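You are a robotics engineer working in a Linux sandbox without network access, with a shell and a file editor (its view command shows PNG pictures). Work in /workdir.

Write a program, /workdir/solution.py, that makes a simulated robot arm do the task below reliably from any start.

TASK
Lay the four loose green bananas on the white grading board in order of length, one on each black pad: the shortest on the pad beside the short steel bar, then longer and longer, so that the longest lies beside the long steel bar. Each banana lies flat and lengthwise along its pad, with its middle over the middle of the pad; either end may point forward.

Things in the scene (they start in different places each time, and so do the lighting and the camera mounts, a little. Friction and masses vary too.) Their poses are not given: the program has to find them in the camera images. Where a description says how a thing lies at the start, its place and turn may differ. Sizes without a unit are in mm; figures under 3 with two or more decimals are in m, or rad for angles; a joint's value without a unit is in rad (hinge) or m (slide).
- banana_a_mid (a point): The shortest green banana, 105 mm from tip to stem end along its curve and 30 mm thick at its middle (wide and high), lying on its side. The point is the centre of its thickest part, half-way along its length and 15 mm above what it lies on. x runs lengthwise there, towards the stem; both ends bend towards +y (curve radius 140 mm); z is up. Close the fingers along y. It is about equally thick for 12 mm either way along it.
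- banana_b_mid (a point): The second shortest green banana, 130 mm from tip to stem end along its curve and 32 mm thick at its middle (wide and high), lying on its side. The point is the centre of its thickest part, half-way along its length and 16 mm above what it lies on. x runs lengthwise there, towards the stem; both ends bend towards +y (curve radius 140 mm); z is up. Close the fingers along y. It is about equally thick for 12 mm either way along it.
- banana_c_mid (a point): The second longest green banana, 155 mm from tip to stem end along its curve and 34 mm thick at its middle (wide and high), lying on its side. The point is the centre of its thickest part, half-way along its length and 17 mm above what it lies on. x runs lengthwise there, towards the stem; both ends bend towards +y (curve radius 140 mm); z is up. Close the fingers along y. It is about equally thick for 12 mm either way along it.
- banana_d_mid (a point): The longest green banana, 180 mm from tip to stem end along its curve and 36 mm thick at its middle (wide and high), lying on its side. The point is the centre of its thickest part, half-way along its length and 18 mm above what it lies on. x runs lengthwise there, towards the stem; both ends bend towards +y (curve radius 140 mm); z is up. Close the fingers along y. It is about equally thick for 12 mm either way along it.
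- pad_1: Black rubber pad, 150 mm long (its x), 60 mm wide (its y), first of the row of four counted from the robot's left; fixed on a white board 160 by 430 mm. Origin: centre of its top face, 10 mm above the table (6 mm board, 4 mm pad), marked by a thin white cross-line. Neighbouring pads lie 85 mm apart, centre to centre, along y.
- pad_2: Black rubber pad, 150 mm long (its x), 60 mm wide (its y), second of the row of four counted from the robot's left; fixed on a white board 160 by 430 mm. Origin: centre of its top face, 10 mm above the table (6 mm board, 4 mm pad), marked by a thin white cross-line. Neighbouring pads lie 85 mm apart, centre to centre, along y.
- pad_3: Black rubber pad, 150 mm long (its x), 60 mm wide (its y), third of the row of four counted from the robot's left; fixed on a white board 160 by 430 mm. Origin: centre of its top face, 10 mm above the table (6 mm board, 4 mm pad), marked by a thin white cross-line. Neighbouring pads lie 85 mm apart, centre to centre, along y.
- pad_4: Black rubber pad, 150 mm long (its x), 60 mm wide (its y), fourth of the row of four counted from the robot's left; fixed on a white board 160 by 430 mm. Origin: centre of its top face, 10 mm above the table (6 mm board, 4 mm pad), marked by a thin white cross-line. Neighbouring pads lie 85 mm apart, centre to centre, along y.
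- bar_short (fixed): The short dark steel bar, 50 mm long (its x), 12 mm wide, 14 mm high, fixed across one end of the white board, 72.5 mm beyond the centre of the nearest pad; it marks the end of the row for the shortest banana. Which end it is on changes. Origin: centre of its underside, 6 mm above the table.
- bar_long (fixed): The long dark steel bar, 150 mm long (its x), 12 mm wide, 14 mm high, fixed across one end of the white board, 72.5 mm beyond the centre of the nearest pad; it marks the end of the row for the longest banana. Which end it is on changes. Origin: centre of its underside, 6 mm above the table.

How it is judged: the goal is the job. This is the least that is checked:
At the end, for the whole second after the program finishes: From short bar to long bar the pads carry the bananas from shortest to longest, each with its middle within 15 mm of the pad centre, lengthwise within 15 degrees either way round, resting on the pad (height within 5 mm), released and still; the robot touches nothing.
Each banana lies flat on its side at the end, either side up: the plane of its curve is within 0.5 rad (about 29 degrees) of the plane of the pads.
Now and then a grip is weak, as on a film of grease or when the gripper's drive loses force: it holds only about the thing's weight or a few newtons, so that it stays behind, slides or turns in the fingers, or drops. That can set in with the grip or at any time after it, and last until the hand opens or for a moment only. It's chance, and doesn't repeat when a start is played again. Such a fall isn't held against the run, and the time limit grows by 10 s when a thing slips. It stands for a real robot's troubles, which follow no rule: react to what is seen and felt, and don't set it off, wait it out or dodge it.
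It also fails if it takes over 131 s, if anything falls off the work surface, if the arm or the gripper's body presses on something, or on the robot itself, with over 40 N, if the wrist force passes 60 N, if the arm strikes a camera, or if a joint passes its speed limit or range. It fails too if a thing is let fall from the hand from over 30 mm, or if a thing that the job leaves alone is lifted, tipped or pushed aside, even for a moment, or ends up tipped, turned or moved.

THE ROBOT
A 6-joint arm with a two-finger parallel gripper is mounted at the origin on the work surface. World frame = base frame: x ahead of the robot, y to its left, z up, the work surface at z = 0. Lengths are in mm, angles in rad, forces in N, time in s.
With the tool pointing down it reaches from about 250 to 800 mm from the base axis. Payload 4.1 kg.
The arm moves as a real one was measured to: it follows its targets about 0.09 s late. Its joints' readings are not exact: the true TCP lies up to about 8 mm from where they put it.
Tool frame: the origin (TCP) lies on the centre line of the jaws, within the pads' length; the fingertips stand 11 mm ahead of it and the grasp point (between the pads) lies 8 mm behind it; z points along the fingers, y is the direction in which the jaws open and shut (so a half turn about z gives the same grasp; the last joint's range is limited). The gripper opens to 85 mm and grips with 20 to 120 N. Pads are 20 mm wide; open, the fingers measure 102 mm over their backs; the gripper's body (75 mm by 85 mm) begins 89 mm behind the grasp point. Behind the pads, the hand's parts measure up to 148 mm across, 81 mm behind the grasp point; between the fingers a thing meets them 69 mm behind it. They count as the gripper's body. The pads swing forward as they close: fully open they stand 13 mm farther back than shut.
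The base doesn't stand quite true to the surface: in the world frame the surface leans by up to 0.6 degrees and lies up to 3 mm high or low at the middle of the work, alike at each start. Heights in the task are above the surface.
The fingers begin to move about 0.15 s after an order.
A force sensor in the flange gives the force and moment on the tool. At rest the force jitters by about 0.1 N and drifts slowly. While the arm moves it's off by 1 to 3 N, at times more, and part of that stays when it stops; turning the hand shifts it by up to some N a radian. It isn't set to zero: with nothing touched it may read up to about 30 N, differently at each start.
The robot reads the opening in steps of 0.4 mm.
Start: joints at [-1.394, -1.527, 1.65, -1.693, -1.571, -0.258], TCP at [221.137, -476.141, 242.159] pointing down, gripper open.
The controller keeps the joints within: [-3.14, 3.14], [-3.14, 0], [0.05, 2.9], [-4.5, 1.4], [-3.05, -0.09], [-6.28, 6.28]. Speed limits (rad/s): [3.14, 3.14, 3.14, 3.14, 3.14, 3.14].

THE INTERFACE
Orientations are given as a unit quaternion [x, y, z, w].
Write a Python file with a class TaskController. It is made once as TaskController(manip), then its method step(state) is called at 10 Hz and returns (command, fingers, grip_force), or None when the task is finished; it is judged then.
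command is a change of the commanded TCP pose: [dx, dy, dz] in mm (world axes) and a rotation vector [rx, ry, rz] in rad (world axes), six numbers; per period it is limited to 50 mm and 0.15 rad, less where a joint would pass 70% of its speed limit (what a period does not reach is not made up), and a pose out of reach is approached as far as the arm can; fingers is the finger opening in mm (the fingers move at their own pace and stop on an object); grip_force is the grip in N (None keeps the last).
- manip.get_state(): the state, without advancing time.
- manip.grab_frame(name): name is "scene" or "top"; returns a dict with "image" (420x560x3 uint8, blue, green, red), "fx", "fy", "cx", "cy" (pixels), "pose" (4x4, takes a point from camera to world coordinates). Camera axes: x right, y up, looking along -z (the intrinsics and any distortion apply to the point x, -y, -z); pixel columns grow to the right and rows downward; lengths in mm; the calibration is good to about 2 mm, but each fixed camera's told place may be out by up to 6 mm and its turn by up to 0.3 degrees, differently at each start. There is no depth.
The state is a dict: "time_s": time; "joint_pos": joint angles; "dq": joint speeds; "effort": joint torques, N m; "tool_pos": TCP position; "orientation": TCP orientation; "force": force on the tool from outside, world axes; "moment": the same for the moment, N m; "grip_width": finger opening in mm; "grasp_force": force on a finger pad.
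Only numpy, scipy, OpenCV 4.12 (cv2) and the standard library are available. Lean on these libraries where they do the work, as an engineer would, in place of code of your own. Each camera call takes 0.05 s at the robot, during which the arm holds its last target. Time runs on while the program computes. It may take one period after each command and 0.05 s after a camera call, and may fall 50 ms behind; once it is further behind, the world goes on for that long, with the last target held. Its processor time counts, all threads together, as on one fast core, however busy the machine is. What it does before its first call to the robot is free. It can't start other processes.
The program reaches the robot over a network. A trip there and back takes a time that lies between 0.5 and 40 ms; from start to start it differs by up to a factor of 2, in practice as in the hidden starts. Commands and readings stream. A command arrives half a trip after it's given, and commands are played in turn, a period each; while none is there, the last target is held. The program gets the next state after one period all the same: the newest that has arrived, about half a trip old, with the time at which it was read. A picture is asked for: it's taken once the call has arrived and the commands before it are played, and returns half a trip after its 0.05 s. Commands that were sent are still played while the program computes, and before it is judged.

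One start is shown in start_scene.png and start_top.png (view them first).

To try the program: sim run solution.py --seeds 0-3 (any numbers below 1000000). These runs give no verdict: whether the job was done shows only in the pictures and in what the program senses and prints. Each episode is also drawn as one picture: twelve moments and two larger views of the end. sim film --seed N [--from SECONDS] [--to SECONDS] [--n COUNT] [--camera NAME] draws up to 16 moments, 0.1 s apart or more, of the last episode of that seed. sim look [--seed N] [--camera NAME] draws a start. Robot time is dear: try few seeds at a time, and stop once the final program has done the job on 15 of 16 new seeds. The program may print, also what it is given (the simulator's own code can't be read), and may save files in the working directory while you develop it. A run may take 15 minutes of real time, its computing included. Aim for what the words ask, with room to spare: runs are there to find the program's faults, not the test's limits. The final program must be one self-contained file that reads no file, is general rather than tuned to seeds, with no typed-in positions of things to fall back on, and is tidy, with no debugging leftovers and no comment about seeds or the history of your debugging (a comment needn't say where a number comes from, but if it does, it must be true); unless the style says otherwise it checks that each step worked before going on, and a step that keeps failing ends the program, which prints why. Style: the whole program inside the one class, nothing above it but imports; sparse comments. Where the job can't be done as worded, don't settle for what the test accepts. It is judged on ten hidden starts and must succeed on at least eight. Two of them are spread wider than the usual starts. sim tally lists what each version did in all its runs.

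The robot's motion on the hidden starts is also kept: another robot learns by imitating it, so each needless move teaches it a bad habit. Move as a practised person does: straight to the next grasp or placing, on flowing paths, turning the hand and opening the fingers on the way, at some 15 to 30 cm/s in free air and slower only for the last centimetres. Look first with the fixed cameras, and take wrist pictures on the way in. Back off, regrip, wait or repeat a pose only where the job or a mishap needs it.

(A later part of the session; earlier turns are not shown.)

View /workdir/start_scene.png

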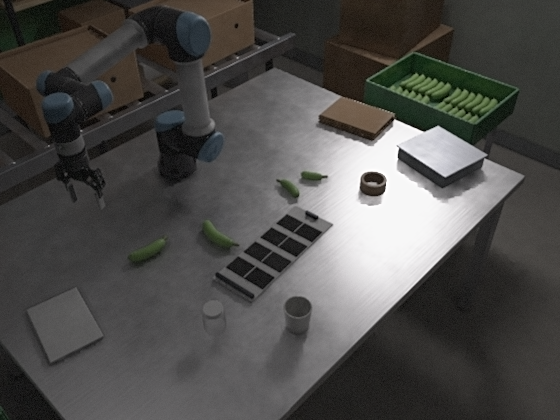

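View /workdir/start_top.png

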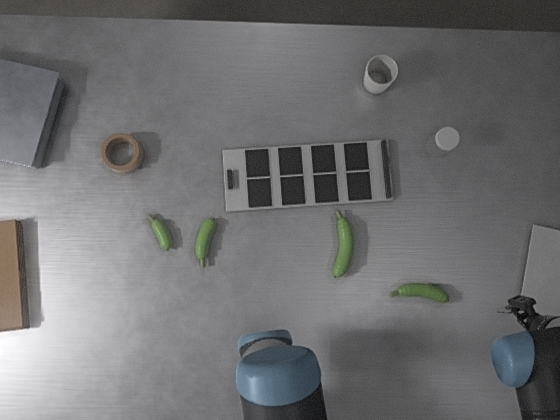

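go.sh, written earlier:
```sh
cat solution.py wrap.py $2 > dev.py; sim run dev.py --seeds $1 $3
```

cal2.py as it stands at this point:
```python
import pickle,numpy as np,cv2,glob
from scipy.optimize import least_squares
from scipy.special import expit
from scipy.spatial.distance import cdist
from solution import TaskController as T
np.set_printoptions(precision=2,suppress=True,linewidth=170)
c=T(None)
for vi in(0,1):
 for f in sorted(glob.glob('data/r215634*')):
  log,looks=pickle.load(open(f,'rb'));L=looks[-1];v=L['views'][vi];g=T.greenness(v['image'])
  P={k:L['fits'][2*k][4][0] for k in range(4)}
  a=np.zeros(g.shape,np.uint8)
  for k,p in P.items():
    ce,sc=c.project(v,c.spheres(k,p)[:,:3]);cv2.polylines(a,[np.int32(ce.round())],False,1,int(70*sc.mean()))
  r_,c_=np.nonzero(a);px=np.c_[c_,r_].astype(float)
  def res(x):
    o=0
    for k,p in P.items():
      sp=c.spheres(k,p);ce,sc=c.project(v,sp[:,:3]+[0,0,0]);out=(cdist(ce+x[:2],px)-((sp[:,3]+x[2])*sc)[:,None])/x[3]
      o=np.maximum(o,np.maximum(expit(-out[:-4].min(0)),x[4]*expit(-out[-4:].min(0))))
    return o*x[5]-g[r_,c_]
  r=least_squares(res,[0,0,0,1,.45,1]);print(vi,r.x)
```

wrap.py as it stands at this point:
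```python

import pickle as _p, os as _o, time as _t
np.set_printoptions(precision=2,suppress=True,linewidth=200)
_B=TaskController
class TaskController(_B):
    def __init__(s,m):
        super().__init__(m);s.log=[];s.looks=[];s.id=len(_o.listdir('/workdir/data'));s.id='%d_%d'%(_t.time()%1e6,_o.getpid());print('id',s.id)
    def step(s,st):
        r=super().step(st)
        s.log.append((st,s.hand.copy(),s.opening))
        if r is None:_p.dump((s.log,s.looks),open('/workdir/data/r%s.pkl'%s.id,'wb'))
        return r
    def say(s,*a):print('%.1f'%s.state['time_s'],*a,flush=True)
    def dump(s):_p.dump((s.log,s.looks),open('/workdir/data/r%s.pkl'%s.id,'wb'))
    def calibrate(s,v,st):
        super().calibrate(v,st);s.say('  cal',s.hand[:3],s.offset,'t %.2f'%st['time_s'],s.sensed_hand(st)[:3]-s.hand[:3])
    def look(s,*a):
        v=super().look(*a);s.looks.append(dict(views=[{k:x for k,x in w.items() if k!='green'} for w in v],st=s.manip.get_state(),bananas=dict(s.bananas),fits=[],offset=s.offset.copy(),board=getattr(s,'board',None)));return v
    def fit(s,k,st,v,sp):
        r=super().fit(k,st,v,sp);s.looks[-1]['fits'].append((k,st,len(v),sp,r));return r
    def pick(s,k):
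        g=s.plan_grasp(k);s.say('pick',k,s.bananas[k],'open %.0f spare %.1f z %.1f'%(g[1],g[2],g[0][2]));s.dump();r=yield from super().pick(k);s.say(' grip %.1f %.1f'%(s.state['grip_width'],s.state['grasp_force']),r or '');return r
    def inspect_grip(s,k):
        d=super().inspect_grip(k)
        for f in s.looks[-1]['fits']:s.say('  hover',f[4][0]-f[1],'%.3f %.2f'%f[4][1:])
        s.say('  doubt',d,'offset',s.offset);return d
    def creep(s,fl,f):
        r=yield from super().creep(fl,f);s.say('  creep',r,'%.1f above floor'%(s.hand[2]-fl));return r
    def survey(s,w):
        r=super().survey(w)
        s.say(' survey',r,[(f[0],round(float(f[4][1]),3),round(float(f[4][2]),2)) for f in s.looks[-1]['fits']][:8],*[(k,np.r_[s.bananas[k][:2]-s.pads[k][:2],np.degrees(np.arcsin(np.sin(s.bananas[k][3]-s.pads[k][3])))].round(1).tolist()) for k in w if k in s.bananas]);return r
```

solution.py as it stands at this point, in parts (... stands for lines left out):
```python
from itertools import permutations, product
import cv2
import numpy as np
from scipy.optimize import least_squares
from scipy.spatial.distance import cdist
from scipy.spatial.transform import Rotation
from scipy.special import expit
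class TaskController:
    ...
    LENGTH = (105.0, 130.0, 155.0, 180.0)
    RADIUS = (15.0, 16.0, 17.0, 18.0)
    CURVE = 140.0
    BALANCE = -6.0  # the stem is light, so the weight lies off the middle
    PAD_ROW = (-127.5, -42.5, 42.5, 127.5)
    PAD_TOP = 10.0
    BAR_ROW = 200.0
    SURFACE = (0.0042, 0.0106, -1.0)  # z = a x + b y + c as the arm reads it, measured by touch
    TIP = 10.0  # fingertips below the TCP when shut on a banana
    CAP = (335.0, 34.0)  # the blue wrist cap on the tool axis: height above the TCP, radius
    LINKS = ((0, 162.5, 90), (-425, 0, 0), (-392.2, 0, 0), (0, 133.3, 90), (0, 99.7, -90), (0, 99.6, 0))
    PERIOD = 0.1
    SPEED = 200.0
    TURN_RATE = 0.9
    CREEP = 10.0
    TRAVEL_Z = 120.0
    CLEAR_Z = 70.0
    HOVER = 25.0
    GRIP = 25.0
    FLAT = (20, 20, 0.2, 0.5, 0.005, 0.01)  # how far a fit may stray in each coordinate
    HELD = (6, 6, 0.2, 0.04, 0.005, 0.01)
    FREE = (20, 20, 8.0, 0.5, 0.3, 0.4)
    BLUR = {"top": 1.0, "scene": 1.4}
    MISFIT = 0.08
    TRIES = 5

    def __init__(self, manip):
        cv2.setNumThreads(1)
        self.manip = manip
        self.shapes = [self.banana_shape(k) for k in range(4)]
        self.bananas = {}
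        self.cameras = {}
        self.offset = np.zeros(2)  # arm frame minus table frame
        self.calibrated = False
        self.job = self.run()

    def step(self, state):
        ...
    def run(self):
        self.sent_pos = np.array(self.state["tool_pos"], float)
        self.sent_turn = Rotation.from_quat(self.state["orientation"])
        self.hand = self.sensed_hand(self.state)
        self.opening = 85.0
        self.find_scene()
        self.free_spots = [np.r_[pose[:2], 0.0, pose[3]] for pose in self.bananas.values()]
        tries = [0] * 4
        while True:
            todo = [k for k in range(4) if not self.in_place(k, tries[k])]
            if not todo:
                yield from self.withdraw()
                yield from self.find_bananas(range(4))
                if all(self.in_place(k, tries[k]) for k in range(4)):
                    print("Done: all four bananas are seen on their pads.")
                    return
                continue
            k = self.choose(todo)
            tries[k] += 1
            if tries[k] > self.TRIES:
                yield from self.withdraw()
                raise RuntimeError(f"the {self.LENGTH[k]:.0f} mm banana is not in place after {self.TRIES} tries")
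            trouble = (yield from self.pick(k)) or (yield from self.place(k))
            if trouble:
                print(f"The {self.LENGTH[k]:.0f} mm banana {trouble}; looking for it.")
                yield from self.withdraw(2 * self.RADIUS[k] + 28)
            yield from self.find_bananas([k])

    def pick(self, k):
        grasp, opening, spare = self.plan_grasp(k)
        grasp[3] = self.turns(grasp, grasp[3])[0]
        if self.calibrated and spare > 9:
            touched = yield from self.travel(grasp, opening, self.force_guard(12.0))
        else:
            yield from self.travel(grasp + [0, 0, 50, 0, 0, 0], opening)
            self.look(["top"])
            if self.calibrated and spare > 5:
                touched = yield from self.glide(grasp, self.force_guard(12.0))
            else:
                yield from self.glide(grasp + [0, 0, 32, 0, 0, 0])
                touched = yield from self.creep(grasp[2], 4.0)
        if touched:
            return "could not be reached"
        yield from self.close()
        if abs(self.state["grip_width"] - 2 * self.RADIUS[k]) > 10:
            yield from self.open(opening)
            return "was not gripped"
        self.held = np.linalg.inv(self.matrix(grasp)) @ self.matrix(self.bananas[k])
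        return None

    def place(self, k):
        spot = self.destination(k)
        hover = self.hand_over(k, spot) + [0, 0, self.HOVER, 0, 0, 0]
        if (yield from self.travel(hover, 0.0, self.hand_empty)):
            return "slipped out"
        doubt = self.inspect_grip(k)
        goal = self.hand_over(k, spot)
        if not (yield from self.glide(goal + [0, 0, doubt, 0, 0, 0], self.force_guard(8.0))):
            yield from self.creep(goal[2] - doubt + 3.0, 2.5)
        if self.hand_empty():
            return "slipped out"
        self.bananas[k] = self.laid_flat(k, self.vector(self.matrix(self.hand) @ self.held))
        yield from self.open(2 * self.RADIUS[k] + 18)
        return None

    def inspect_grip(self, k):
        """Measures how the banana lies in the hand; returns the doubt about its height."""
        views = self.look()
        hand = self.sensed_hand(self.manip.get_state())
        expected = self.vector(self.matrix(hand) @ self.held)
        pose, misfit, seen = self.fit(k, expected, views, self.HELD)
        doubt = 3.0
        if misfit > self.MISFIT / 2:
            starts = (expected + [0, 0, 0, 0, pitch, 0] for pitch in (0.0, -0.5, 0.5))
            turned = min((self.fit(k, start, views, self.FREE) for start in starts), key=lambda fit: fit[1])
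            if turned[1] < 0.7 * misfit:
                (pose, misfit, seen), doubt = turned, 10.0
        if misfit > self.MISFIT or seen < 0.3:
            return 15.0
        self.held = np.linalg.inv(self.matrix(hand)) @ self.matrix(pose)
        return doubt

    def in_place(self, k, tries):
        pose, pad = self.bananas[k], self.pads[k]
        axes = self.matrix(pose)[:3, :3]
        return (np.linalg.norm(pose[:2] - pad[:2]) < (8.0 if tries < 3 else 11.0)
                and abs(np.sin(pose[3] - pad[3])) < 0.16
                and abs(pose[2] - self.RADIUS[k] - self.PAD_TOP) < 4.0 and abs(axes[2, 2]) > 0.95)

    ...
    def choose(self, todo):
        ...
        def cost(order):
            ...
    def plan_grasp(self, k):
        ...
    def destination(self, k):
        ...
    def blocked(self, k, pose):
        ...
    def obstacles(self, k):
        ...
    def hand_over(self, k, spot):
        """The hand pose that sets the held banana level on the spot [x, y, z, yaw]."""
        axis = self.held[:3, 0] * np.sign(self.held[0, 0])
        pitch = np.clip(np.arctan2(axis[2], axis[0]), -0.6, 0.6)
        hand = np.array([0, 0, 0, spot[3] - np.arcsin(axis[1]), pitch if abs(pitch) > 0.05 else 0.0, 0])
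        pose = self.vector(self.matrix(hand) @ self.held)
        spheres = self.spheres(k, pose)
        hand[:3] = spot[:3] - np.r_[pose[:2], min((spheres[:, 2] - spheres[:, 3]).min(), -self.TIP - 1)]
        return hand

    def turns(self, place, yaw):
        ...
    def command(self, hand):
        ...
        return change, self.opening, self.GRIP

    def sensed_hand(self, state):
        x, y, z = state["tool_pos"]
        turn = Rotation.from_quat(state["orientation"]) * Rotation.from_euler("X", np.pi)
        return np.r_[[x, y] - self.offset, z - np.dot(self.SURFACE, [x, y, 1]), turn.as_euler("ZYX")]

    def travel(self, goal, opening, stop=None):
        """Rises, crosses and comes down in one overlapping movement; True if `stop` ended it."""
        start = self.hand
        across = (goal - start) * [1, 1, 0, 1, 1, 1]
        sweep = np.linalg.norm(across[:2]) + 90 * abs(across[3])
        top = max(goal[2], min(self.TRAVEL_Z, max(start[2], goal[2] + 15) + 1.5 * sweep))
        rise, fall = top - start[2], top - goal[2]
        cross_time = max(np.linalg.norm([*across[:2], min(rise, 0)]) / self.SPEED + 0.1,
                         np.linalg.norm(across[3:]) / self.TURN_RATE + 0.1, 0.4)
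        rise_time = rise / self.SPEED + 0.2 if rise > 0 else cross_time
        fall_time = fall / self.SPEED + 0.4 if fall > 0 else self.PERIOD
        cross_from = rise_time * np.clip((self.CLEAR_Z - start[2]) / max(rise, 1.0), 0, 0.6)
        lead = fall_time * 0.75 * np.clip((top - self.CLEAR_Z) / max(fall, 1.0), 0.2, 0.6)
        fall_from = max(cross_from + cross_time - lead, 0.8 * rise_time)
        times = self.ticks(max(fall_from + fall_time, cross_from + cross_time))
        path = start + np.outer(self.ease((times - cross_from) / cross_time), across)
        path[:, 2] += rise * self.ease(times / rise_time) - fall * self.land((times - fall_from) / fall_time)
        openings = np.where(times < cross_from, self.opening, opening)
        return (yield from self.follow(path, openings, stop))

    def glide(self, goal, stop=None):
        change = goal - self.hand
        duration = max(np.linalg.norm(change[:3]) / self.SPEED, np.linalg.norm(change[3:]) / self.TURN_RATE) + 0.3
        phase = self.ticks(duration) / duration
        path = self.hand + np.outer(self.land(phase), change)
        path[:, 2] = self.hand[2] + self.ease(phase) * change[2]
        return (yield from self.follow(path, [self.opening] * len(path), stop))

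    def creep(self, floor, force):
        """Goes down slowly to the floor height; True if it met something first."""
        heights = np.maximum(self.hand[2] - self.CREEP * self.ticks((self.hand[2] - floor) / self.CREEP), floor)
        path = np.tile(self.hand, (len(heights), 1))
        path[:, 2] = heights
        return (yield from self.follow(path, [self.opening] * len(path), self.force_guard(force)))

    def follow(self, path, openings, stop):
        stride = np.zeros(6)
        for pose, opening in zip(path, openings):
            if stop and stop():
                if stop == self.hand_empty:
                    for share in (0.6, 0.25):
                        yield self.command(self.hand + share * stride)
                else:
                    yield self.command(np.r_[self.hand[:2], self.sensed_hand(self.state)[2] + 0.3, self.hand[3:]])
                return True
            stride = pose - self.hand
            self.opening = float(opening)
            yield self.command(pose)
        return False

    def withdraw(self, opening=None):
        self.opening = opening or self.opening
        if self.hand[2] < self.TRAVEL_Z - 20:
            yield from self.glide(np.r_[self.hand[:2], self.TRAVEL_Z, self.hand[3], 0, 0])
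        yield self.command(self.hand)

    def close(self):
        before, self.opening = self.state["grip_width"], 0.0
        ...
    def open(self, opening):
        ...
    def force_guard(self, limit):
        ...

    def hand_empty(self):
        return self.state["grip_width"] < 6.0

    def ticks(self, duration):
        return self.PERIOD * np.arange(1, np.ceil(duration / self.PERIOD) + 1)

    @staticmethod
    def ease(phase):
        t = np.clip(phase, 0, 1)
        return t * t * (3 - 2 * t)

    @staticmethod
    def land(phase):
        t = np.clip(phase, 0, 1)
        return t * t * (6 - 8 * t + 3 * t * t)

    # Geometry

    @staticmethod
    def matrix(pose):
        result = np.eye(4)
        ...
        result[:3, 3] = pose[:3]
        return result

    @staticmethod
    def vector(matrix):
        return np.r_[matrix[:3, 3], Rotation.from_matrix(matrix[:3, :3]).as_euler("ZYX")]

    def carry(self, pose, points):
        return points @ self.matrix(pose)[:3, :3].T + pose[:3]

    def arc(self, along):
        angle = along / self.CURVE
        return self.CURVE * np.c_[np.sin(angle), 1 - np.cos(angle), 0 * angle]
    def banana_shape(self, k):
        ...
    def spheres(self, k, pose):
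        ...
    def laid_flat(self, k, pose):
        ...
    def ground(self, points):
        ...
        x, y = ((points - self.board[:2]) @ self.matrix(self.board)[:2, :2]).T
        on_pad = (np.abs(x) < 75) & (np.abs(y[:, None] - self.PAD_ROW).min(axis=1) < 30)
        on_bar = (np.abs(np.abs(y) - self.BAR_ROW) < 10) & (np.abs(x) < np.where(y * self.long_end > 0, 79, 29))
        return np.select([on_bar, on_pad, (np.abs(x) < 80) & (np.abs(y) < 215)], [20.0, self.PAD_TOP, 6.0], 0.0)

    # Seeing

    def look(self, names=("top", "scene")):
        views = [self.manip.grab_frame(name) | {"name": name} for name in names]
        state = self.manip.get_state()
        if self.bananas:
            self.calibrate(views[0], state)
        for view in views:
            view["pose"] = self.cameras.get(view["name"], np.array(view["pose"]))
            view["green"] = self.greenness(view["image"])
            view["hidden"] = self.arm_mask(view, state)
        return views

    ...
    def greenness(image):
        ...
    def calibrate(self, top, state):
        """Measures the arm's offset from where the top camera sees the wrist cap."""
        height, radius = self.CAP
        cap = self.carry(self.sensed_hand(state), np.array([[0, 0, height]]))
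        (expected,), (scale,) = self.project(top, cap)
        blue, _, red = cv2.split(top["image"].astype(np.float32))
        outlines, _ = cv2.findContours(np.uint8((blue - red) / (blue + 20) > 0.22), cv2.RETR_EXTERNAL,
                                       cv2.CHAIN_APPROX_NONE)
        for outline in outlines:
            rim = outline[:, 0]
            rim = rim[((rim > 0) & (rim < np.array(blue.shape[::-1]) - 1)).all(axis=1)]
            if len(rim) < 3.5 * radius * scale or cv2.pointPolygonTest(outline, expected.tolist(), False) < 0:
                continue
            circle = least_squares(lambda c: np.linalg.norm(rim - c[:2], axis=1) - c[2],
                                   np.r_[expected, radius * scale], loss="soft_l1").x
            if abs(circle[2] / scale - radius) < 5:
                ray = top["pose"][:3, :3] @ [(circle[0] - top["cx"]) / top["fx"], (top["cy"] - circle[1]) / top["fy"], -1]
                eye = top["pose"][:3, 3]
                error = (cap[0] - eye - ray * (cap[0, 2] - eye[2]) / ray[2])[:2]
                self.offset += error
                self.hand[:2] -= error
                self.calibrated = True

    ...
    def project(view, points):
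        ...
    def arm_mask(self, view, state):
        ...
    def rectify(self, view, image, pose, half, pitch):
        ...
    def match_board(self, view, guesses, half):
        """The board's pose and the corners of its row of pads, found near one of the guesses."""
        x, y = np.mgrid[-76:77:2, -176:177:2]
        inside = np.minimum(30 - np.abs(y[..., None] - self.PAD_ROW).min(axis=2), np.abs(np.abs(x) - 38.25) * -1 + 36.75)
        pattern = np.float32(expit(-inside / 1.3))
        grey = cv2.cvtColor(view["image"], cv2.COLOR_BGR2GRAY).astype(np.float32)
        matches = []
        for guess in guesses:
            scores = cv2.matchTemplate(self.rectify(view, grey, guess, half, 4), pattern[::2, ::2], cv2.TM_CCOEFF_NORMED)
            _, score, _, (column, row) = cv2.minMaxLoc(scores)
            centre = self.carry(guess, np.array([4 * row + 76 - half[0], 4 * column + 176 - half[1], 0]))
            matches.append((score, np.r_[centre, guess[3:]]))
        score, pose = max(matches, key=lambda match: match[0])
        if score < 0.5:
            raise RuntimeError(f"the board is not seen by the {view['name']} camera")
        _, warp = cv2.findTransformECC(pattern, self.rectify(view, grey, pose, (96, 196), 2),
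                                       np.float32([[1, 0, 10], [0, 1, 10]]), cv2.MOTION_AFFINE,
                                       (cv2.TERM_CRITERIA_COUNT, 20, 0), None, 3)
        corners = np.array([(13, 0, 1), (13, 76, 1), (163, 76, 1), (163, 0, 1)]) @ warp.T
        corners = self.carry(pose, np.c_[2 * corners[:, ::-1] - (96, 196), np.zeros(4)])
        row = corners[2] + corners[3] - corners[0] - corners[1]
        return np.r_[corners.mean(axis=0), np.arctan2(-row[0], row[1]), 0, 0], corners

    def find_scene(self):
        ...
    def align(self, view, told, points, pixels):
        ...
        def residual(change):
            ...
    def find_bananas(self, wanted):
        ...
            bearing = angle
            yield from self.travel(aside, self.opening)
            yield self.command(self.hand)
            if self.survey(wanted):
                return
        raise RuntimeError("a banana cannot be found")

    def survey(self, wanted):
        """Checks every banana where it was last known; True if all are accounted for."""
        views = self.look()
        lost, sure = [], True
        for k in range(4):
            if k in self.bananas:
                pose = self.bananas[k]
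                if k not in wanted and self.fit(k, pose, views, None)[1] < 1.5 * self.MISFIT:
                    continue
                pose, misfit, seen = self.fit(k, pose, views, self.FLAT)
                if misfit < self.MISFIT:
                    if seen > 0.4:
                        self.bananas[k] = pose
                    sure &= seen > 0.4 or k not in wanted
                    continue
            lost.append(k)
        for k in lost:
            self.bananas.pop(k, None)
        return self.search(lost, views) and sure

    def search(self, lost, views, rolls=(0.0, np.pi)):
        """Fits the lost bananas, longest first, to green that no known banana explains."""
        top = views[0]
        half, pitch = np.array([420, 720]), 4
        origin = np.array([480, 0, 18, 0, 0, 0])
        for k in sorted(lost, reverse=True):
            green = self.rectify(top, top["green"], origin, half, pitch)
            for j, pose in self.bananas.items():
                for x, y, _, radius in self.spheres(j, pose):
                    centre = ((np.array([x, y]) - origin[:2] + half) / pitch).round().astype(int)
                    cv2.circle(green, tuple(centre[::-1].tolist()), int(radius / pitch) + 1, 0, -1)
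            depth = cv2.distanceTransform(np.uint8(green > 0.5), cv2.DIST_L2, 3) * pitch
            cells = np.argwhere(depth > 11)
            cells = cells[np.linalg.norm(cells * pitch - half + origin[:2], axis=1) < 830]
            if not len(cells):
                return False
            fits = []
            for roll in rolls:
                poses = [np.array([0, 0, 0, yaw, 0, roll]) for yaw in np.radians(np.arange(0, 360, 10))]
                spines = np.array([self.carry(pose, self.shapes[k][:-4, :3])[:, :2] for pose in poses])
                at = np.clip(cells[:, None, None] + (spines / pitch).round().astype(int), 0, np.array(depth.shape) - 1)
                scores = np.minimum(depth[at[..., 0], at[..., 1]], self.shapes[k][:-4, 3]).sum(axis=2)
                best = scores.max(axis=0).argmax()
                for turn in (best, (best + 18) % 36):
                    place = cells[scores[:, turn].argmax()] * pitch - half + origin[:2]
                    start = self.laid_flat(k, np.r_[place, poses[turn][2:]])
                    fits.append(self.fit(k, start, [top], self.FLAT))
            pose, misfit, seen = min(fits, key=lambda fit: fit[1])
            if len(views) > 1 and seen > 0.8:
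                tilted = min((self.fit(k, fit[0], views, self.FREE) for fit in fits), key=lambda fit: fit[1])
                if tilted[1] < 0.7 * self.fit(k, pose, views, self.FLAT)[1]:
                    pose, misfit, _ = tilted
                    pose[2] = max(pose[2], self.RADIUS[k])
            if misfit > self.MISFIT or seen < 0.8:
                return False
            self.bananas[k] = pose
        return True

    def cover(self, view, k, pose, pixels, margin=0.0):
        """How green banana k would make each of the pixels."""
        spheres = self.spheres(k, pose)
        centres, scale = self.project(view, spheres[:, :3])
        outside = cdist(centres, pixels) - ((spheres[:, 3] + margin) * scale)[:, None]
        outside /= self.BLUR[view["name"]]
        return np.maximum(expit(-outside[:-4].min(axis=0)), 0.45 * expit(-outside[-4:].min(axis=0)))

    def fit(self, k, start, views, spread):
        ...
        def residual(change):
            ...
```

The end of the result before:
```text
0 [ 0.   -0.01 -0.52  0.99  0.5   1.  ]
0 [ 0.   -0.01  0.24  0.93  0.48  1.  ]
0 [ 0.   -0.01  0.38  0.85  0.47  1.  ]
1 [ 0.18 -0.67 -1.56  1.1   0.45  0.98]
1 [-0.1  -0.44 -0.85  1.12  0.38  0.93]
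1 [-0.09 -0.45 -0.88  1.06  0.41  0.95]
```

```bash
cd /workdir; python3 - <<'E'
s=open('solution.py').read()
def rep(a,b):
    global s
    assert s.count(a)==1,a
    s=s.replace(a,b)
rep('    BLUR = {"top": 1.0, "scene": 1.4}\n','    OUTLINE = {"top": (0.95, 0.0, 0.0), "scene": (1.15, 2.5, -1.2)}  # blur (px); lift and growth (mm) by shading\n')
rep('''        spheres = self.spheres(k, pose)
        centres, scale = self.project(view, spheres[:, :3])
        outside = cdist(centres, pixels) - ((spheres[:, 3] + margin) * scale)[:, None]
        outside /= self.BLUR[view["name"]]
''','''        blur, lift, growth = self.OUTLINE[view["name"]]
        spheres = self.spheres(k, pose) + [0, 0, lift, growth + margin]
        centres, scale = self.project(view, spheres[:, :3])
        outside = (cdist(centres, pixels) - (spheres[:, 3] * scale)[:, None]) / blur
''')
open('solution.py','w').write(s)
E
cat > rep.py <<'E'
import pickle,numpy as np,cv2,glob,sys
from solution import TaskController as T
np.set_printoptions(precision=2,suppress=True,linewidth=170)
class M:
    def grab_frame(s,n):return {k:x for k,x in s.L['views'][n=='scene'].items()}
    def get_state(s):return s.L['st']
for f in sorted(glob.glob('data/r215634*')):
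    log,looks=pickle.load(open(f,'rb'));m=M();m.L=looks[0];c=T(m);c.step(log[0][0]);print(f)
    for i,L in enumerate(looks[1:],1):
        if len(L['views'])<2:continue
        m.L=L;c.bananas=dict(L['bananas']);c.offset=L['offset'].copy();v=c.look()
        if L is looks[-1]:
            for k in range(4):print(' final',k,*[c.fit(k,c.bananas[k],vv,c.FLAT)[0][:2]-c.pads[k][:2] for vv in (v[:1],v[1:])])
        for k,st,nv,sp,r in L['fits'][:1]:
            if sp==T.HELD:
                r=c.fit(k,st,v,c.HELD);r2=c.fit(k,st,v,c.FREE);print(' ',i,k,'%.3f'%c.fit(k,st,v,None)[1],r[0]-st,'%.3f %.2f'%r[1:],r2[0]-st,'%.3f'%r2[1])
E
python3 rep.py
```

```text
data/r215634_8024.pkl
  2 0 0.093 [-0.5   6.28  0.01  0.01  0.    0.  ] 0.020 0.41 [-0.5   7.4   0.86 -0.02 -0.   -0.01] 0.018
  4 0 0.102 [2.25 6.1  0.   0.01 0.   0.  ] 0.017 0.46 [ 2.89  8.02  0.56 -0.04 -0.02 -0.01] 0.015
  6 0 0.109 [ 2.53  6.27  0.    0.    0.   -0.  ] 0.019 0.46 [ 3.29  8.87  0.58 -0.07 -0.02 -0.01] 0.015
  8 2 0.058 [-5.49  4.66  0.01 -0.   -0.    0.  ] 0.012 0.52 [-7.23  5.91  1.51 -0.08  0.   -0.01] 0.008
  10 2 0.070 [ 3.08  7.13  0.    0.   -0.   -0.  ] 0.008 0.55 [ 4.61  8.03  0.52 -0.    0.01 -0.  ] 0.006
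  12 2 0.074 [ 4.37  7.1   0.    0.    0.   -0.  ] 0.009 0.55 [ 6.29  8.42  0.4  -0.02  0.    0.01] 0.006
  14 3 0.053 [-2.1   5.97  0.01 -0.01 -0.    0.  ] 0.010 0.60 [-0.94  4.96  0.93 -0.09 -0.09  0.02] 0.007
  16 3 0.053 [ 3.55  6.12  0.   -0.   -0.    0.  ] 0.008 0.62 [ 6.23  6.03  0.35 -0.05 -0.06  0.02] 0.006
  18 3 0.055 [ 3.86  6.11  0.   -0.01  0.    0.  ] 0.008 0.61 [ 6.59  6.19  0.3  -0.06 -0.06  0.03] 0.006
  20 1 0.088 [1.91 6.49 0.   0.   0.   0.  ] 0.009 0.51 [ 3.58  7.89  0.44 -0.06  0.03 -0.02] 0.006
  22 1 0.097 [ 2.4   6.52  0.   -0.   -0.    0.  ] 0.008 0.49 [ 3.49  8.66  0.7  -0.06 -0.01  0.  ] 0.005
  24 1 0.102 [ 3.4   6.34  0.   -0.   -0.   -0.  ] 0.011 0.51 [ 4.84  9.23  0.6  -0.09 -0.01 -0.01] 0.006
  26 1 0.099 [ 2.56  6.58  0.   -0.   -0.    0.  ] 0.009 0.51 [ 3.97  8.66  0.64 -0.07  0.   -0.  ] 0.006
  28 1 0.104 [ 3.55  6.33  0.   -0.   -0.   -0.  ] 0.011 0.51 [ 5.02  8.88  0.59 -0.08 -0.01 -0.01] 0.006
 final 0 [3.25 6.76] [2.67 7.52]
 final 1 [6.19 6.83] [5.84 8.2 ]
 final 2 [8.74 6.76] [7.72 8.06]
 final 3 [8.98 5.89] [7.57 6.87]
data/r215634_8026.pkl
  2 3 0.049 [-2.24  4.69  0.   -0.02  0.    0.  ] 0.029 0.63 [-0.17  5.41  0.04 -0.11  0.1   0.02] 0.021
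  4 3 0.061 [ 1.04  4.51  0.   -0.05  0.    0.  ] 0.037 0.62 [ 5.13  5.69 -0.63 -0.16  0.1   0.03] 0.026
  6 3 0.067 [ 2.75  4.59  0.   -0.05 -0.   -0.  ] 0.036 0.61 [ 4.67  8.13 -2.58 -0.15  0.07 -0.03] 0.025
  8 2 0.050 [-1.12  4.41  0.   -0.01  0.   -0.  ] 0.027 0.46 [-2.26  5.81  0.94 -0.06  0.02 -0.01] 0.025
  10 2 0.044 [ 2.83  3.76  0.   -0.    0.   -0.  ] 0.023 0.50 [ 3.98  4.69  0.08 -0.02  0.01  0.01] 0.022
  12 1 0.038 [-2.71  3.68  0.01  0.   -0.    0.  ] 0.015 0.42 [-3.15  3.88  0.73 -0.02 -0.02  0.01] 0.014
  14 1 0.037 [ 2.87  3.64  0.    0.   -0.    0.  ] 0.014 0.48 [ 4.16  3.79  0.05  0.02 -0.    0.01] 0.012
  16 0 0.025 [0.23 2.89 0.   0.   0.   0.  ] 0.013 0.38 [0.25 2.93 0.28 0.02 0.   0.  ] 0.012
 final 0 [1.23 3.35] [-0.35  3.94]
 final 1 [6.66 2.88] [7.17 2.84]
 final 2 [7.32 2.24] [7.49 2.35]
 final 3 [5.08 2.04] [4.62 1.54]
data/r215634_8027.pkl
  2 2 0.044 [-4.62  4.48  0.01 -0.    0.    0.  ] 0.022 0.54 [-2.38  4.3   0.28 -0.06  0.07  0.06] 0.019
  4 2 0.043 [ 1.22  3.35  0.   -0.02 -0.    0.  ] 0.023 0.54 [ 3.3   4.25 -0.4  -0.07  0.01  0.05] 0.019
  6 3 0.022 [-2.42  2.38  0.   -0.01  0.    0.  ] 0.014 0.53 [-3.09  3.32  0.59 -0.06 -0.01  0.04] 0.013
  8 3 0.021 [ 3.54  1.13 -0.   -0.    0.   -0.  ] 0.013 0.59 [ 4.57  1.57 -0.28 -0.01  0.    0.02] 0.013
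  10 0 0.028 [1.62 2.85 0.   0.   0.   0.  ] 0.009 0.43 [ 1.8   3.44  0.17  0.   -0.01 -0.01] 0.008
  12 1 0.042 [ 0.32  4.09  0.    0.01 -0.    0.  ] 0.017 0.50 [ 0.95  3.9   0.32  0.01 -0.02  0.01] 0.016
  15 3 0.027 [-3.39  2.65  0.    0.   -0.    0.  ] 0.014 0.54 [-2.99  2.31  0.44 -0.05 -0.05  0.02] 0.013
 final 0 [3.53 4.3 ] [1.9  4.72]
 final 1 [0.88 3.95] [1.11 3.94]
 final 2 [6.72 2.67] [5.92 2.78]
 final 3 [1.01 2.8 ] [-0.14  2.15]
```

```bash
cd /workdir; python3 - <<'E'
s=open('solution.py').read()
def rep(a,b):
    global s
    assert s.count(a)==1,a
    s=s.replace(a,b)
def between(a,b,new):
    global s
    i=s.index(a);j=s.index(b,i);s=s[:i]+new+s[j:]
rep("    CREEP = 10.0\n","")
rep("GRIP = 25.0","GRIP = 20.0")
rep("        self.calibrated = False\n","        self.cap_bias = np.zeros(2)\n        self.calibrated = False\n        self.disturbed = set()\n")
between("            if trouble:","    def in_place",'''            if trouble:
                print(f"The {self.LENGTH[k]:.0f} mm banana {trouble}; looking again.")
                self.disturbed.add(k)
                yield from self.withdraw()
            yield from self.find_bananas(range(4) if trouble else [k])

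    def pick(self, k):
        grasp, opening, spare = self.plan_grasp(k)
        grasp[3] = self.turns(grasp, grasp[3])[0]
        if self.calibrated and spare > 10 and k not in self.disturbed:
            touched = yield from self.travel(grasp, opening, self.force_guard(12.0))
        else:
            yield from self.travel(self.raised(grasp, 50), opening)
            views = self.look()
            if k in self.disturbed and self.fit(k, self.bananas[k], views, None)[1] > self.STRAYED:
                return "has moved"
            if self.calibrated and spare > 6:
                touched = yield from self.glide(grasp, self.force_guard(12.0))
            else:
                yield from self.glide(self.raised(grasp, 32))
                touched = yield from self.creep(grasp[2])
        if touched:
            return "could not be reached"
        yield from self.close()
        if abs(self.state["grip_width"] - 2 * self.RADIUS[k]) > 10:
            yield from self.open(opening)
            return "was not gripped"
        self.held = np.linalg.inv(self.matrix(grasp)) @ self.matrix(self.bananas[k])
        return None

    def place(self, k):
        spot = self.destination(k)
        if not (yield from self.travel(self.raised(self.hand_over(k, spot), self.HOVER), 0.0, self.hand_empty)):
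            doubt = self.inspect_grip(k)
            if not (yield from self.glide(self.raised(self.hand_over(k, spot), doubt), self.force_guard(8.0))):
                yield from self.creep(spot[2] + self.TIP + 2)
        if self.hand_empty():
            self.opening = 2 * self.RADIUS[k] + 30
            return "slipped out"
        self.bananas[k] = self.laid_flat(k, self.vector(self.matrix(self.hand) @ self.held))
        self.disturbed.discard(k)
        yield from self.open(2 * self.RADIUS[k] + 18)
        return None

    def inspect_grip(self, k):
        """Checks how the banana lies in the hand; returns how much lower than thought it may hang."""
        views = self.look()
        hand = self.matrix(self.sensed_hand(self.manip.get_state()))
        expected = self.vector(hand @ self.held)
        pose, misfit, seen = self.fit(k, expected, views, self.HELD)
        shift = (pose - expected)[:2]
        along, across = shift @ hand[:2, :2]
        if misfit > self.MISFIT or seen < 0.25 or abs(across) > 12:
            return self.HOVER
        # The fingers centre the banana, so a shift across them is the arm's own error.
        self.cap_bias -= across * hand[:2, 1]
        self.move_offset(-across * hand[:2, 1])
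        if abs(along) > 7:
            self.held[0, 3] += along
        # A banana that has slid down seems to lie nearer to the scene camera.
        sight = views[1]["pose"][:3, 3] - pose[:3]
        sag = max(0.0, shift @ sight[:2] * sight[2] / (sight[:2] @ sight[:2]))
        return 2.0 + 1.5 * sag + 8.0 * (k in self.disturbed or misfit > 0.6 * self.MISFIT)

''')
rep("(8.0 if tries < 3 else 11.0)","(9.0 if tries < 3 else 11.0)")
between("        \"\"\"The hand pose that sets","        pose = self.vector(self.matrix(hand) @ self.held)",'''        """The hand pose that sets the held banana down on the spot [x, y, z, yaw]."""
        hand = np.array([0, 0, 0, spot[3] - np.arctan(self.held[1, 0] / self.held[0, 0]), 0, 0])
''')
rep("min((spheres[:, 2] - spheres[:, 3]).min(), -self.TIP - 1)","min((spheres[:, 2] - spheres[:, 3]).min(), -self.TIP - 3)")
between("    def creep(","    def follow(",'''    def creep(self, floor):
        """Goes down slowly to the floor height; True if it met something first."""
        depth = self.hand[2] - floor
        speed = np.clip(depth, 7.0, 11.0)
        path = [self.raised(self.hand, -min(speed * time, depth)) for time in self.ticks(depth / speed)]
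        return (yield from self.follow(path, [self.opening] * len(path), self.force_guard(5.0)))

''')
rep("    def withdraw(self, opening=None):\n        self.opening = opening or self.opening\n","    def withdraw(self):\n")
rep("    def travel(",'''    def move_offset(self, change):
        self.offset += change
        self.hand[:2] -= change

    def travel(''')
rep("    def carry(",'''    @staticmethod
    def raised(pose, height):
        return pose + [0, 0, height, 0, 0, 0]

    def carry(''')
rep('def look(self, names=("top", "scene")):','def look(self):')
rep('for name in names]','for name in ("top", "scene")]')
rep("        if self.bananas:\n","        if self.hand[2] <= self.TRAVEL_Z + 1:\n")
rep('''                error = (cap[0] - eye - ray * (cap[0, 2] - eye[2]) / ray[2])[:2]
                self.offset += error
                self.hand[:2] -= error
''','''                error = self.offset + (cap[0] - eye - ray * (cap[0, 2] - eye[2]) / ray[2])[:2]
                # Part of the camera's error is a turn, which grows from the cap down to the table.
                self.move_offset(1.2 * error + self.cap_bias - self.offset)
''')
between("    def survey(","    def search(",'''    def survey(self, wanted):
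        """Checks every banana where it was last known; True if all are accounted for."""
        views = self.look()
        lost, sure = {}, True
        for k, last in list(self.bananas.items()):
            if k not in wanted and self.fit(k, last, views, None)[1] < self.STRAYED:
                continue
            pose, misfit, seen = self.fit(k, last, views, self.FLAT)
            if misfit > self.MISFIT or np.linalg.norm((pose - last)[:4] * [1, 1, 0, 40]) > 13:
                lost[k] = self.bananas.pop(k)
            elif seen > 0.8:
                self.bananas[k] = pose
            elif k in wanted:
                sure &= seen > (0.3 if len(wanted) == 1 else 0.6)
        self.disturbed.update(lost)
        sure &= self.search(lost, views)
        self.bananas = lost | self.bananas
        return sure

''')
rep("    TRIES = 5","    STRAYED = 0.12\n    TRIES = 5")
rep("np.abs(np.abs(x) - 38.25) * -1 + 36.75","36.75 - np.abs(np.abs(x) - 38.25)")
open('solution.py','w').write(s)
w=open('wrap.py').read()
w=w.replace("def creep(s,fl,f):","def creep(s,fl):").replace("super().creep(fl,f)","super().creep(fl)")
w=w.replace(";s.say('  cal',s.hand[:3],s.offset,'t %.2f'%st['time_s'],s.sensed_hand(st)[:3]-s.hand[:3])","")
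w=w.replace("s.say(' grip %.1f %.1f'%(s.state['grip_width'],s.state['grasp_force']),r or '')","s.say(' grip %.1f %.1f'%(s.state['grip_width'],s.state['grasp_force']),r or '',s.offset)")
w=w.replace("s.say('  hover',f[4][0]-f[1],'%.3f %.2f'%f[4][1:])\n        s.say('  doubt',d,'offset',s.offset)","s.say('  hover',(f[4][0]-f[1])[:2],'%.3f %.2f'%f[4][1:],'doubt %.1f'%d,s.offset,'grip %.1f %.1f'%(s.state['grip_width'],s.state['grasp_force']))\n        pass")
open('wrap.py','w').write(w)
E
sh go.sh 4-7
```

```text
seed 4: ran (33.32 s, 0.66 s of it while the program computed)
  peaks (forces smoothed over 0.04 s; joint_speed as a share of its limit): {'wrist_N': 17.73, 'joint_speed': 0.47}
  printed:
    id 215858_15742
    0.0 pick 0 [ 326.55 -413.63   15.      3.9    -0.      0.  ] open 66 spare 18.0 z 16.0
    3.7  grip 28.9 20.6  [ 6.01 -7.55]
    6.6   hover [-2.98  4.14] 0.039 0.33 doubt 2.0 [ 8.12 -6.99] grip 28.9 20.2
    7.7   creep True 4.2 above floor
    8.0  survey True [(3, 0.01, 0.92), (2, 0.006, 1.0), (1, 0.009, 1.0), (0, 0.038, 0.6)] (0, [0.0, 0.0, -0.0])
    8.0 pick 2 [496.91 -49.62  17.     3.55  -0.    -0.  ] open 70 spare 18.0 z 16.0
    10.9  grip 33.1 20.1  [ 8.62 -6.96]
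    12.7   hover [-4.67  3.23] 0.036 0.37 doubt 2.0 [ 6.54 -6.68] grip 33.1 19.8
    13.8   creep True 4.6 above floor
    14.1  survey True [(3, 0.013, 0.87), (2, 0.053, 0.47), (1, 0.007, 1.0), (0, 0.023, 1.0)] (2, [0.0, 0.0, -0.0])
    14.1 pick 3 [411.64 108.03  18.     6.16   0.    -0.  ] open 72 spare 18.0 z 16.0
    17.5  grip 35.0 20.3  [ 6.97 -6.95]
    19.8   hover [-9.32  0.08] 0.064 0.40 doubt 10.0 [ 6.57 -4.86] grip 35.0 20.1
    21.4   creep True 4.7 above floor
    21.7  survey True [(3, 0.07, 0.44), (2, 0.043, 1.0), (1, 0.003, 1.0), (0, 0.035, 1.0)] (3, [0.0, 0.0, 0.0])
    21.7 pick 1 [397.44 370.9   16.     0.59   0.     0.  ] open 68 spare 18.0 z 16.0
    25.7  grip 30.8 20.7  [ 7.06 -4.7 ]
    29.4   hover [-1.26  0.6 ] 0.030 0.41 doubt 2.0 [ 7.44 -7.31] grip 30.8 20.3
    30.5   creep True 4.4 above floor
    30.8  survey True [(3, 0.053, 1.0), (2, 0.026, 0.85), (1, 0.038, 0.58), (0, 0.024, 1.0)] (1, [0.0, 0.0, -0.0])
    31.8  survey True [(3, 0.031, 1.01), (2, 0.018, 0.96), (1, 0.021, 0.98), (0, 0.011, 1.0)] (0, [-5.0, 2.0, -1.4]) (1, [1.1, 0.3, -0.0]) (2, [-4.0, -0.3, -0.4]) (3, [6.1, -2.1, 0.2])
    Done: all four bananas are seen on their pads.
seed 5: ran (31.84 s, 0.68 s of it while the program computed)
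  peaks (forces smoothed over 0.04 s; joint_speed as a share of its limit): {'wrist_N': 14.14, 'joint_speed': 0.43}
  printed:
    id 215858_15744
    0.0 pick 3 [ 495.58 -383.43   18.      6.08    0.      0.  ] open 72 spare 18.0 z 16.0
    3.8  grip 35.0 21.4  [ 3.96 -6.66]
    6.2   hover [-5.    4.99] 0.012 0.49 doubt 2.0 [ 3.82 -7.57] grip 35.0 21.0
    7.3   creep True 4.2 above floor
    7.6  survey True [(3, 0.01, 0.54), (2, 0.009, 1.0), (1, 0.007, 1.0), (0, 0.004, 1.0)] (3, [0.0, 0.0, -0.0])
    7.6 pick 1 [481.23 -99.79  16.     3.    -0.    -0.  ] open 68 spare 18.0 z 16.0
    10.3  grip 31.2 20.0  [ 3.48 -7.83]
    12.4   hover [-2.55 -0.04] 0.010 0.48 doubt 2.0 [ 2.88 -5.7 ] grip 31.2 19.7
    13.5   creep True 4.5 above floor
    13.8  survey True [(3, 0.019, 1.0), (2, 0.008, 1.0), (1, 0.011, 0.49), (0, 0.007, 1.0)] (1, [0.0, 0.0, 0.0])
    13.8 pick 0 [506.89  53.29  15.     4.23  -0.    -0.  ] open 66 spare 18.0 z 16.0
    16.8  grip 29.3 20.1  [ 3.   -5.58]
    19.0   hover [-1.9   0.13] 0.010 0.46 doubt 2.0 [ 2.54 -4.78] grip 29.3 19.7
    20.0   creep True 4.8 above floor
    20.3  survey True [(3, 0.017, 1.0), (2, 0.009, 1.0), (1, 0.011, 1.0), (0, 0.009, 0.53)] (0, [0.0, 0.0, 0.0])
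    20.3 pick 2 [398.93 415.59  17.     2.22   0.     0.  ] open 70 spare 18.0 z 16.0
    24.3  grip 33.1 21.5  [ 2.71 -5.23]
    28.0   hover [-2.46  0.64] 0.009 0.56 doubt 2.0 [ 3.17 -6.67] grip 33.1 21.1
    29.0   creep True 4.8 above floor
    29.3  survey True [(3, 0.022, 1.0), (2, 0.013, 0.56), (1, 0.01, 0.82), (0, 0.014, 1.0)] (2, [0.0, 0.0, 0.0])
    30.3  survey True [(3, 0.013, 1.0), (2, 0.007, 1.0), (1, 0.006, 0.96), (0, 0.009, 1.0)] (0, [-1.2, -0.3, 2.3]) (1, [-2.4, -0.3, -0.6]) (2, [-3.9, -0.6, -2.9]) (3, [-0.3, 0.6, 1.5])
    Done: all four bananas are seen on their pads.
seed 6: ran (58.3 s, 6.46 s of it while the program computed)
  peaks (forces smoothed over 0.04 s; joint_speed as a share of its limit): {'wrist_N': 18.75, 'joint_speed': 0.39}
  printed:
    id 215858_15745
    0.0 pick 0 [ 519.35 -199.18   15.      5.59    0.      0.  ] open 66 spare 18.0 z 16.0
    4.3  grip 28.9 19.8  [ 2.68 -2.33]
    7.3   hover [-11.08   8.04] 0.107 0.24 doubt 25.0 [ 4.05 -2.22] grip 28.9 19.6
    10.3   creep True 4.3 above floor
    10.6  survey False [(3, 0.152, 1.0), (3, 0.151, 0.99), (2, 0.103, 1.0), (1, 0.044, 1.0), (0, 0.035, 0.11), (3, 0.006, 0.64), (3, 0.063, 0.59), (3, 0.011, 0.64)] (0, [0.0, 0.0, -0.0])
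    11.8  survey False [(3, 0.164, 1.0), (3, 0.163, 0.99), (0, 0.261, 0.9), (2, 0.103, 1.0), (1, 0.076, 1.0), (3, 0.005, 0.56), (3, 0.046, 0.52), (3, 0.01, 0.55)] (0, [0.0, 0.0, -0.0])
    14.3  survey True [(3, 0.128, 1.0), (3, 0.128, 1.0), (0, 0.103, 1.0), (2, 0.094, 1.0), (1, 0.083, 1.0), (3, 0.018, 1.0), (3, 0.248, 1.0), (3, 0.022, 1.0)] (0, [-1.9, 1.0, 0.9])
    14.3 pick 1 [356.38 390.49  16.     2.43   0.    -0.  ] open 68 spare 18.0 z 16.0
    17.8  grip 31.6 19.5  [ 3.89 -2.93]
    20.8   hover [-12.97  11.43] 0.155 0.29 doubt 25.0 [ 4.17 -2.49] grip 31.6 19.3
    23.8   creep True 4.2 above floor
    24.1  survey False [(3, 0.073, 1.0), (0, 0.116, 0.52), (2, 0.182, 1.0), (2, 0.179, 0.98), (1, 0.194, 0.34), (2, 0.01, 0.21), (2, 0.011, 0.21), (2, 0.007, 0.21)] (1, [0.0, 0.0, 0.0])
    25.2  survey False [(2, 0.195, 1.0), (2, 0.191, 0.98), (1, 0.241, 0.95), (3, 0.076, 1.0), (0, 0.237, 0.97), (0, 0.158, 0.43), (2, 0.01, 0.19), (2, 0.009, 0.19)] (1, [0.0, 0.0, 0.0])
    28.1  survey True [(2, 0.096, 1.0), (1, 0.098, 1.01), (0, 0.1, 1.0), (3, 0.077, 1.0), (1, 0.004, 1.0), (1, 0.077, 1.0), (1, 0.015, 1.0), (1, 0.078, 1.0)] (1, [-0.9, 1.2, -2.5])
    28.1 pick 3 [477.24 149.13  18.     2.55   0.51   0.52] open 72 spare 18.0 z 19.0
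    30.5  grip 72.0 0.0 has moved [ 5.21 -0.41]
    The 180 mm banana has moved; looking again.
    31.4  survey False [(1, 0.097, 1.0), (2, 0.101, 0.99), (0, 0.106, 0.99), (3, 0.142, 0.95), (3, 0.009, 0.67), (3, 0.09, 0.62), (3, 0.016, 0.67), (3, 0.094, 0.62)] (0, [-1.9, 1.0, 0.9]) (1, [-0.9, 1.2, -2.5]) (2, [-157.2, -78.9, -68.3]) (3, [-170.1, 209.5, 31.8])
    33.4  survey True [(1, 0.096, 1.0), (2, 0.097, 1.0), (0, 0.098, 1.0), (3, 0.079, 1.0), (2, 0.012, 1.0), (2, 0.156, 1.0), (2, 0.019, 1.0), (2, 0.156, 1.0)] (0, [-1.8, 0.7, 0.7]) (1, [-0.9, 1.2, -2.4]) (2, [-157.1, -78.8, -68.3]) (3, [-169.9, 209.3, 32.0])
    33.4 pick 3 [477.44 148.93  18.     2.55   0.51   0.52] open 72 spare 18.0 z 19.0
    36.3  grip 72.0 0.0 has moved [ 5.2  -0.39]
    The 180 mm banana has moved; looking again.
    37.1  survey False [(1, 0.097, 1.0), (2, 0.104, 0.99), (0, 0.106, 0.99), (3, 0.14, 0.95), (3, 0.009, 0.63), (3, 0.092, 0.58), (3, 0.016, 0.63), (3, 0.096, 0.6)] (0, [-1.8, 0.7, 0.7]) (1, [-0.9, 1.2, -2.4]) (2, [-157.1, -78.8, -68.3]) (3, [-169.9, 209.3, 32.0])
    39.0  survey True [(1, 0.096, 1.0), (2, 0.098, 1.0), (0, 0.098, 1.0), (3, 0.079, 1.0), (2, 0.012, 1.0), (2, 0.157, 1.0), (2, 0.019, 1.0), (2, 0.157, 1.0)] (0, [-1.8, 0.7, 0.9]) (1, [-0.9, 1.2, -2.5]) (2, [-157.1, -78.9, -68.3]) (3, [-169.8, 209.3, 32.1])
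    39.0 pick 3 [477.55 148.84  18.     2.55   0.51   0.52] open 72 spare 18.0 z 19.0
    42.0  grip 72.0 0.0 has moved [ 5.43 -0.49]
    The 180 mm banana has moved; looking again.
    42.8  survey False [(1, 0.098, 1.0), (2, 0.105, 0.99), (0, 0.107, 0.99), (3, 0.139, 0.95), (3, 0.01, 0.63), (3, 0.093, 0.58), (3, 0.016, 0.63), (3, 0.097, 0.6)] (0, [-1.8, 0.7, 0.9]) (1, [-0.9, 1.2, -2.5]) (2, [-157.1, -78.9, -68.3]) (3, [-169.8, 209.3, 32.1])
    44.8  survey True [(1, 0.095, 1.0), (2, 0.096, 1.0), (0, 0.098, 1.0), (3, 0.079, 1.0), (2, 0.012, 1.0), (2, 0.155, 1.0), (2, 0.019, 1.0), (2, 0.155, 1.0)] (0, [-1.9, 0.7, 0.9]) (1, [-0.9, 1.3, -2.6]) (2, [-157.1, -78.9, -68.3]) (3, [-169.8, 209.3, 32.0])
    44.8 pick 3 [477.53 148.88  18.     2.55   0.51   0.52] open 72 spare 18.0 z 19.0
    47.6  grip 72.0 0.0 has moved [ 5.36 -0.41]
    The 180 mm banana has moved; looking again.
    48.4  survey False [(1, 0.098, 1.0), (2, 0.105, 0.99), (0, 0.107, 0.99), (3, 0.14, 0.95), (3, 0.01, 0.64), (3, 0.092, 0.59), (3, 0.016, 0.63), (3, 0.097, 0.6)] (0, [-1.9, 0.7, 0.9]) (1, [-0.9, 1.3, -2.6]) (2, [-157.1, -78.9, -68.3]) (3, [-169.8, 209.3, 32.0])
    50.4  survey True [(1, 0.096, 1.0), (2, 0.096, 1.0), (0, 0.098, 1.0), (3, 0.079, 1.0), (2, 0.012, 1.0), (2, 0.156, 1.0), (2, 0.019, 1.0), (2, 0.156, 1.0)] (0, [-1.8, 0.7, 0.9]) (1, [-0.7, 1.2, -2.4]) (2, [-157.1, -78.9, -68.4]) (3, [-169.9, 209.3, 32.0])
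    50.4 pick 3 [477.51 148.88  18.     2.55   0.51   0.52] open 72 spare 18.0 z 19.0
    53.2  grip 72.0 0.0 has moved [ 5.39 -0.64]
    The 180 mm banana has moved; looking again.
    54.1  survey False [(1, 0.097, 1.0), (2, 0.105, 0.99), (0, 0.109, 0.99), (3, 0.14, 0.95), (3, 0.01, 0.63), (3, 0.092, 0.58), (3, 0.016, 0.63), (3, 0.097, 0.59)] (0, [-1.8, 0.7, 0.9]) (1, [-0.7, 1.2, -2.4]) (2, [-157.1, -78.9, -68.4]) (3, [-169.9, 209.3, 32.0])
    56.1  survey True [(1, 0.096, 1.0), (2, 0.097, 1.0), (0, 0.097, 1.0), (3, 0.079, 1.0), (2, 0.012, 1.0), (2, 0.157, 1.0), (2, 0.019, 1.0), (2, 0.157, 1.0)] (0, [-1.9, 0.7, 0.8]) (1, [-0.9, 1.2, -2.4]) (2, [-157.1, -78.9, -68.3]) (3, [-169.8, 209.2, 32.1])
    Stopped: the 180 mm banana is not in place after 5 tries
seed 7: ran (42.79 s, 0.78 s of it while the program computed)
  peaks (forces smoothed over 0.04 s; joint_speed as a share of its limit): {'wrist_N': 19.98, 'joint_speed': 0.41}
  printed:
    id 215858_15750
    0.0 pick 2 [ 343.49 -336.39   17.      5.77    0.     -0.  ] open 70 spare 18.0 z 16.0
    3.3  grip 33.5 19.8  [ 1.62 -5.18]
    6.4   hover [-10.43   5.7 ] 0.091 0.33 doubt 25.0 [ 5.13 -0.61] grip 33.5 19.6
    9.4   creep True 4.0 above floor
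    9.7  survey False [(3, 0.023, 1.0), (2, 0.13, 0.36), (1, 0.053, 1.0), (0, 0.02, 0.99)] (2, [0.0, 0.0, -0.0])
    10.7  survey False [(2, 0.082, 0.85), (3, 0.025, 1.0), (1, 0.053, 1.0), (0, 0.021, 1.0)] (2, [0.0, 0.0, -0.0])
    13.5  survey True [(2, 0.041, 1.0), (3, 0.022, 1.0), (1, 0.058, 1.0), (0, 0.018, 1.0)] (2, [-2.5, 4.5, 0.6])
    13.5 pick 3 [ 411.   -179.62   18.      0.31    0.     -0.  ] open 72 spare 18.0 z 16.0
    16.4  grip 35.4 19.5  [ 4.56 -1.13]
    19.0   hover [-14.3    5.54] 0.137 0.39 doubt 25.0 [ 4.77 -0.48] grip 35.4 19.6
    22.0   creep True 4.3 above floor
    22.3  survey False [(2, 0.068, 1.0), (3, 0.168, 0.33), (1, 0.004, 1.0), (0, 0.038, 1.0)] (3, [0.0, 0.0, 0.0])
    23.4  survey False [(3, 0.115, 0.72), (2, 0.081, 1.0), (1, 0.004, 1.0), (0, 0.041, 1.0)] (3, [0.0, 0.0, 0.0])
    26.1  survey True [(3, 0.053, 1.0), (2, 0.037, 1.0), (1, 0.06, 1.0), (0, 0.019, 1.0)] (3, [-5.3, 3.8, 0.8])
    26.1 pick 1 [403.96 413.19  16.     5.27  -0.    -0.  ] open 68 spare 18.0 z 16.0
    29.1  grip 31.2 21.0  [ 4.01 -0.96]
    32.8   hover [-1.65  4.15] 0.032 0.32 doubt 2.0 [ 4.62 -5.47] grip 30.8 21.8
    33.7   creep True 6.2 above floor
    34.0  survey True [(3, 0.058, 1.0), (2, 0.04, 0.91), (1, 0.076, 0.45), (0, 0.012, 1.0)] (1, [0.0, 0.0, -0.0])
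    34.0 pick 0 [473.3   -7.09  15.     0.98   0.    -0.  ] open 66 spare 18.0 z 16.0
    36.9  grip 29.3 19.8  [ 3.16 -5.69]
    39.0   hover [-0.23  0.56] 0.024 0.28 doubt 2.0 [ 4.73 -7.11] grip 29.3 19.5
    40.0   creep True 4.8 above floor
    40.3  survey True [(3, 0.055, 1.0), (2, 0.045, 1.0), (1, 0.027, 0.89), (0, 0.049, 0.48)] (0, [0.0, 0.0, -0.0])
    41.3  survey True [(3, 0.056, 1.0), (2, 0.043, 1.0), (1, 0.023, 0.99), (0, 0.038, 0.99)] (0, [2.7, 0.3, -1.6]) (1, [4.6, 0.1, 1.0]) (2, [-2.4, 4.6, 0.8]) (3, [-5.4, 3.9, 0.8])
    Done: all four bananas are seen on their pads.
seed 4 drawn, picture: /workdir/pics/film_16_4.png
seed 5 drawn, picture: /workdir/pics/film_16_5.png
seed 6 drawn, picture: /workdir/pics/film_16_6.png
seed 7 drawn, picture: /workdir/pics/film_16_7.png
4 run
```

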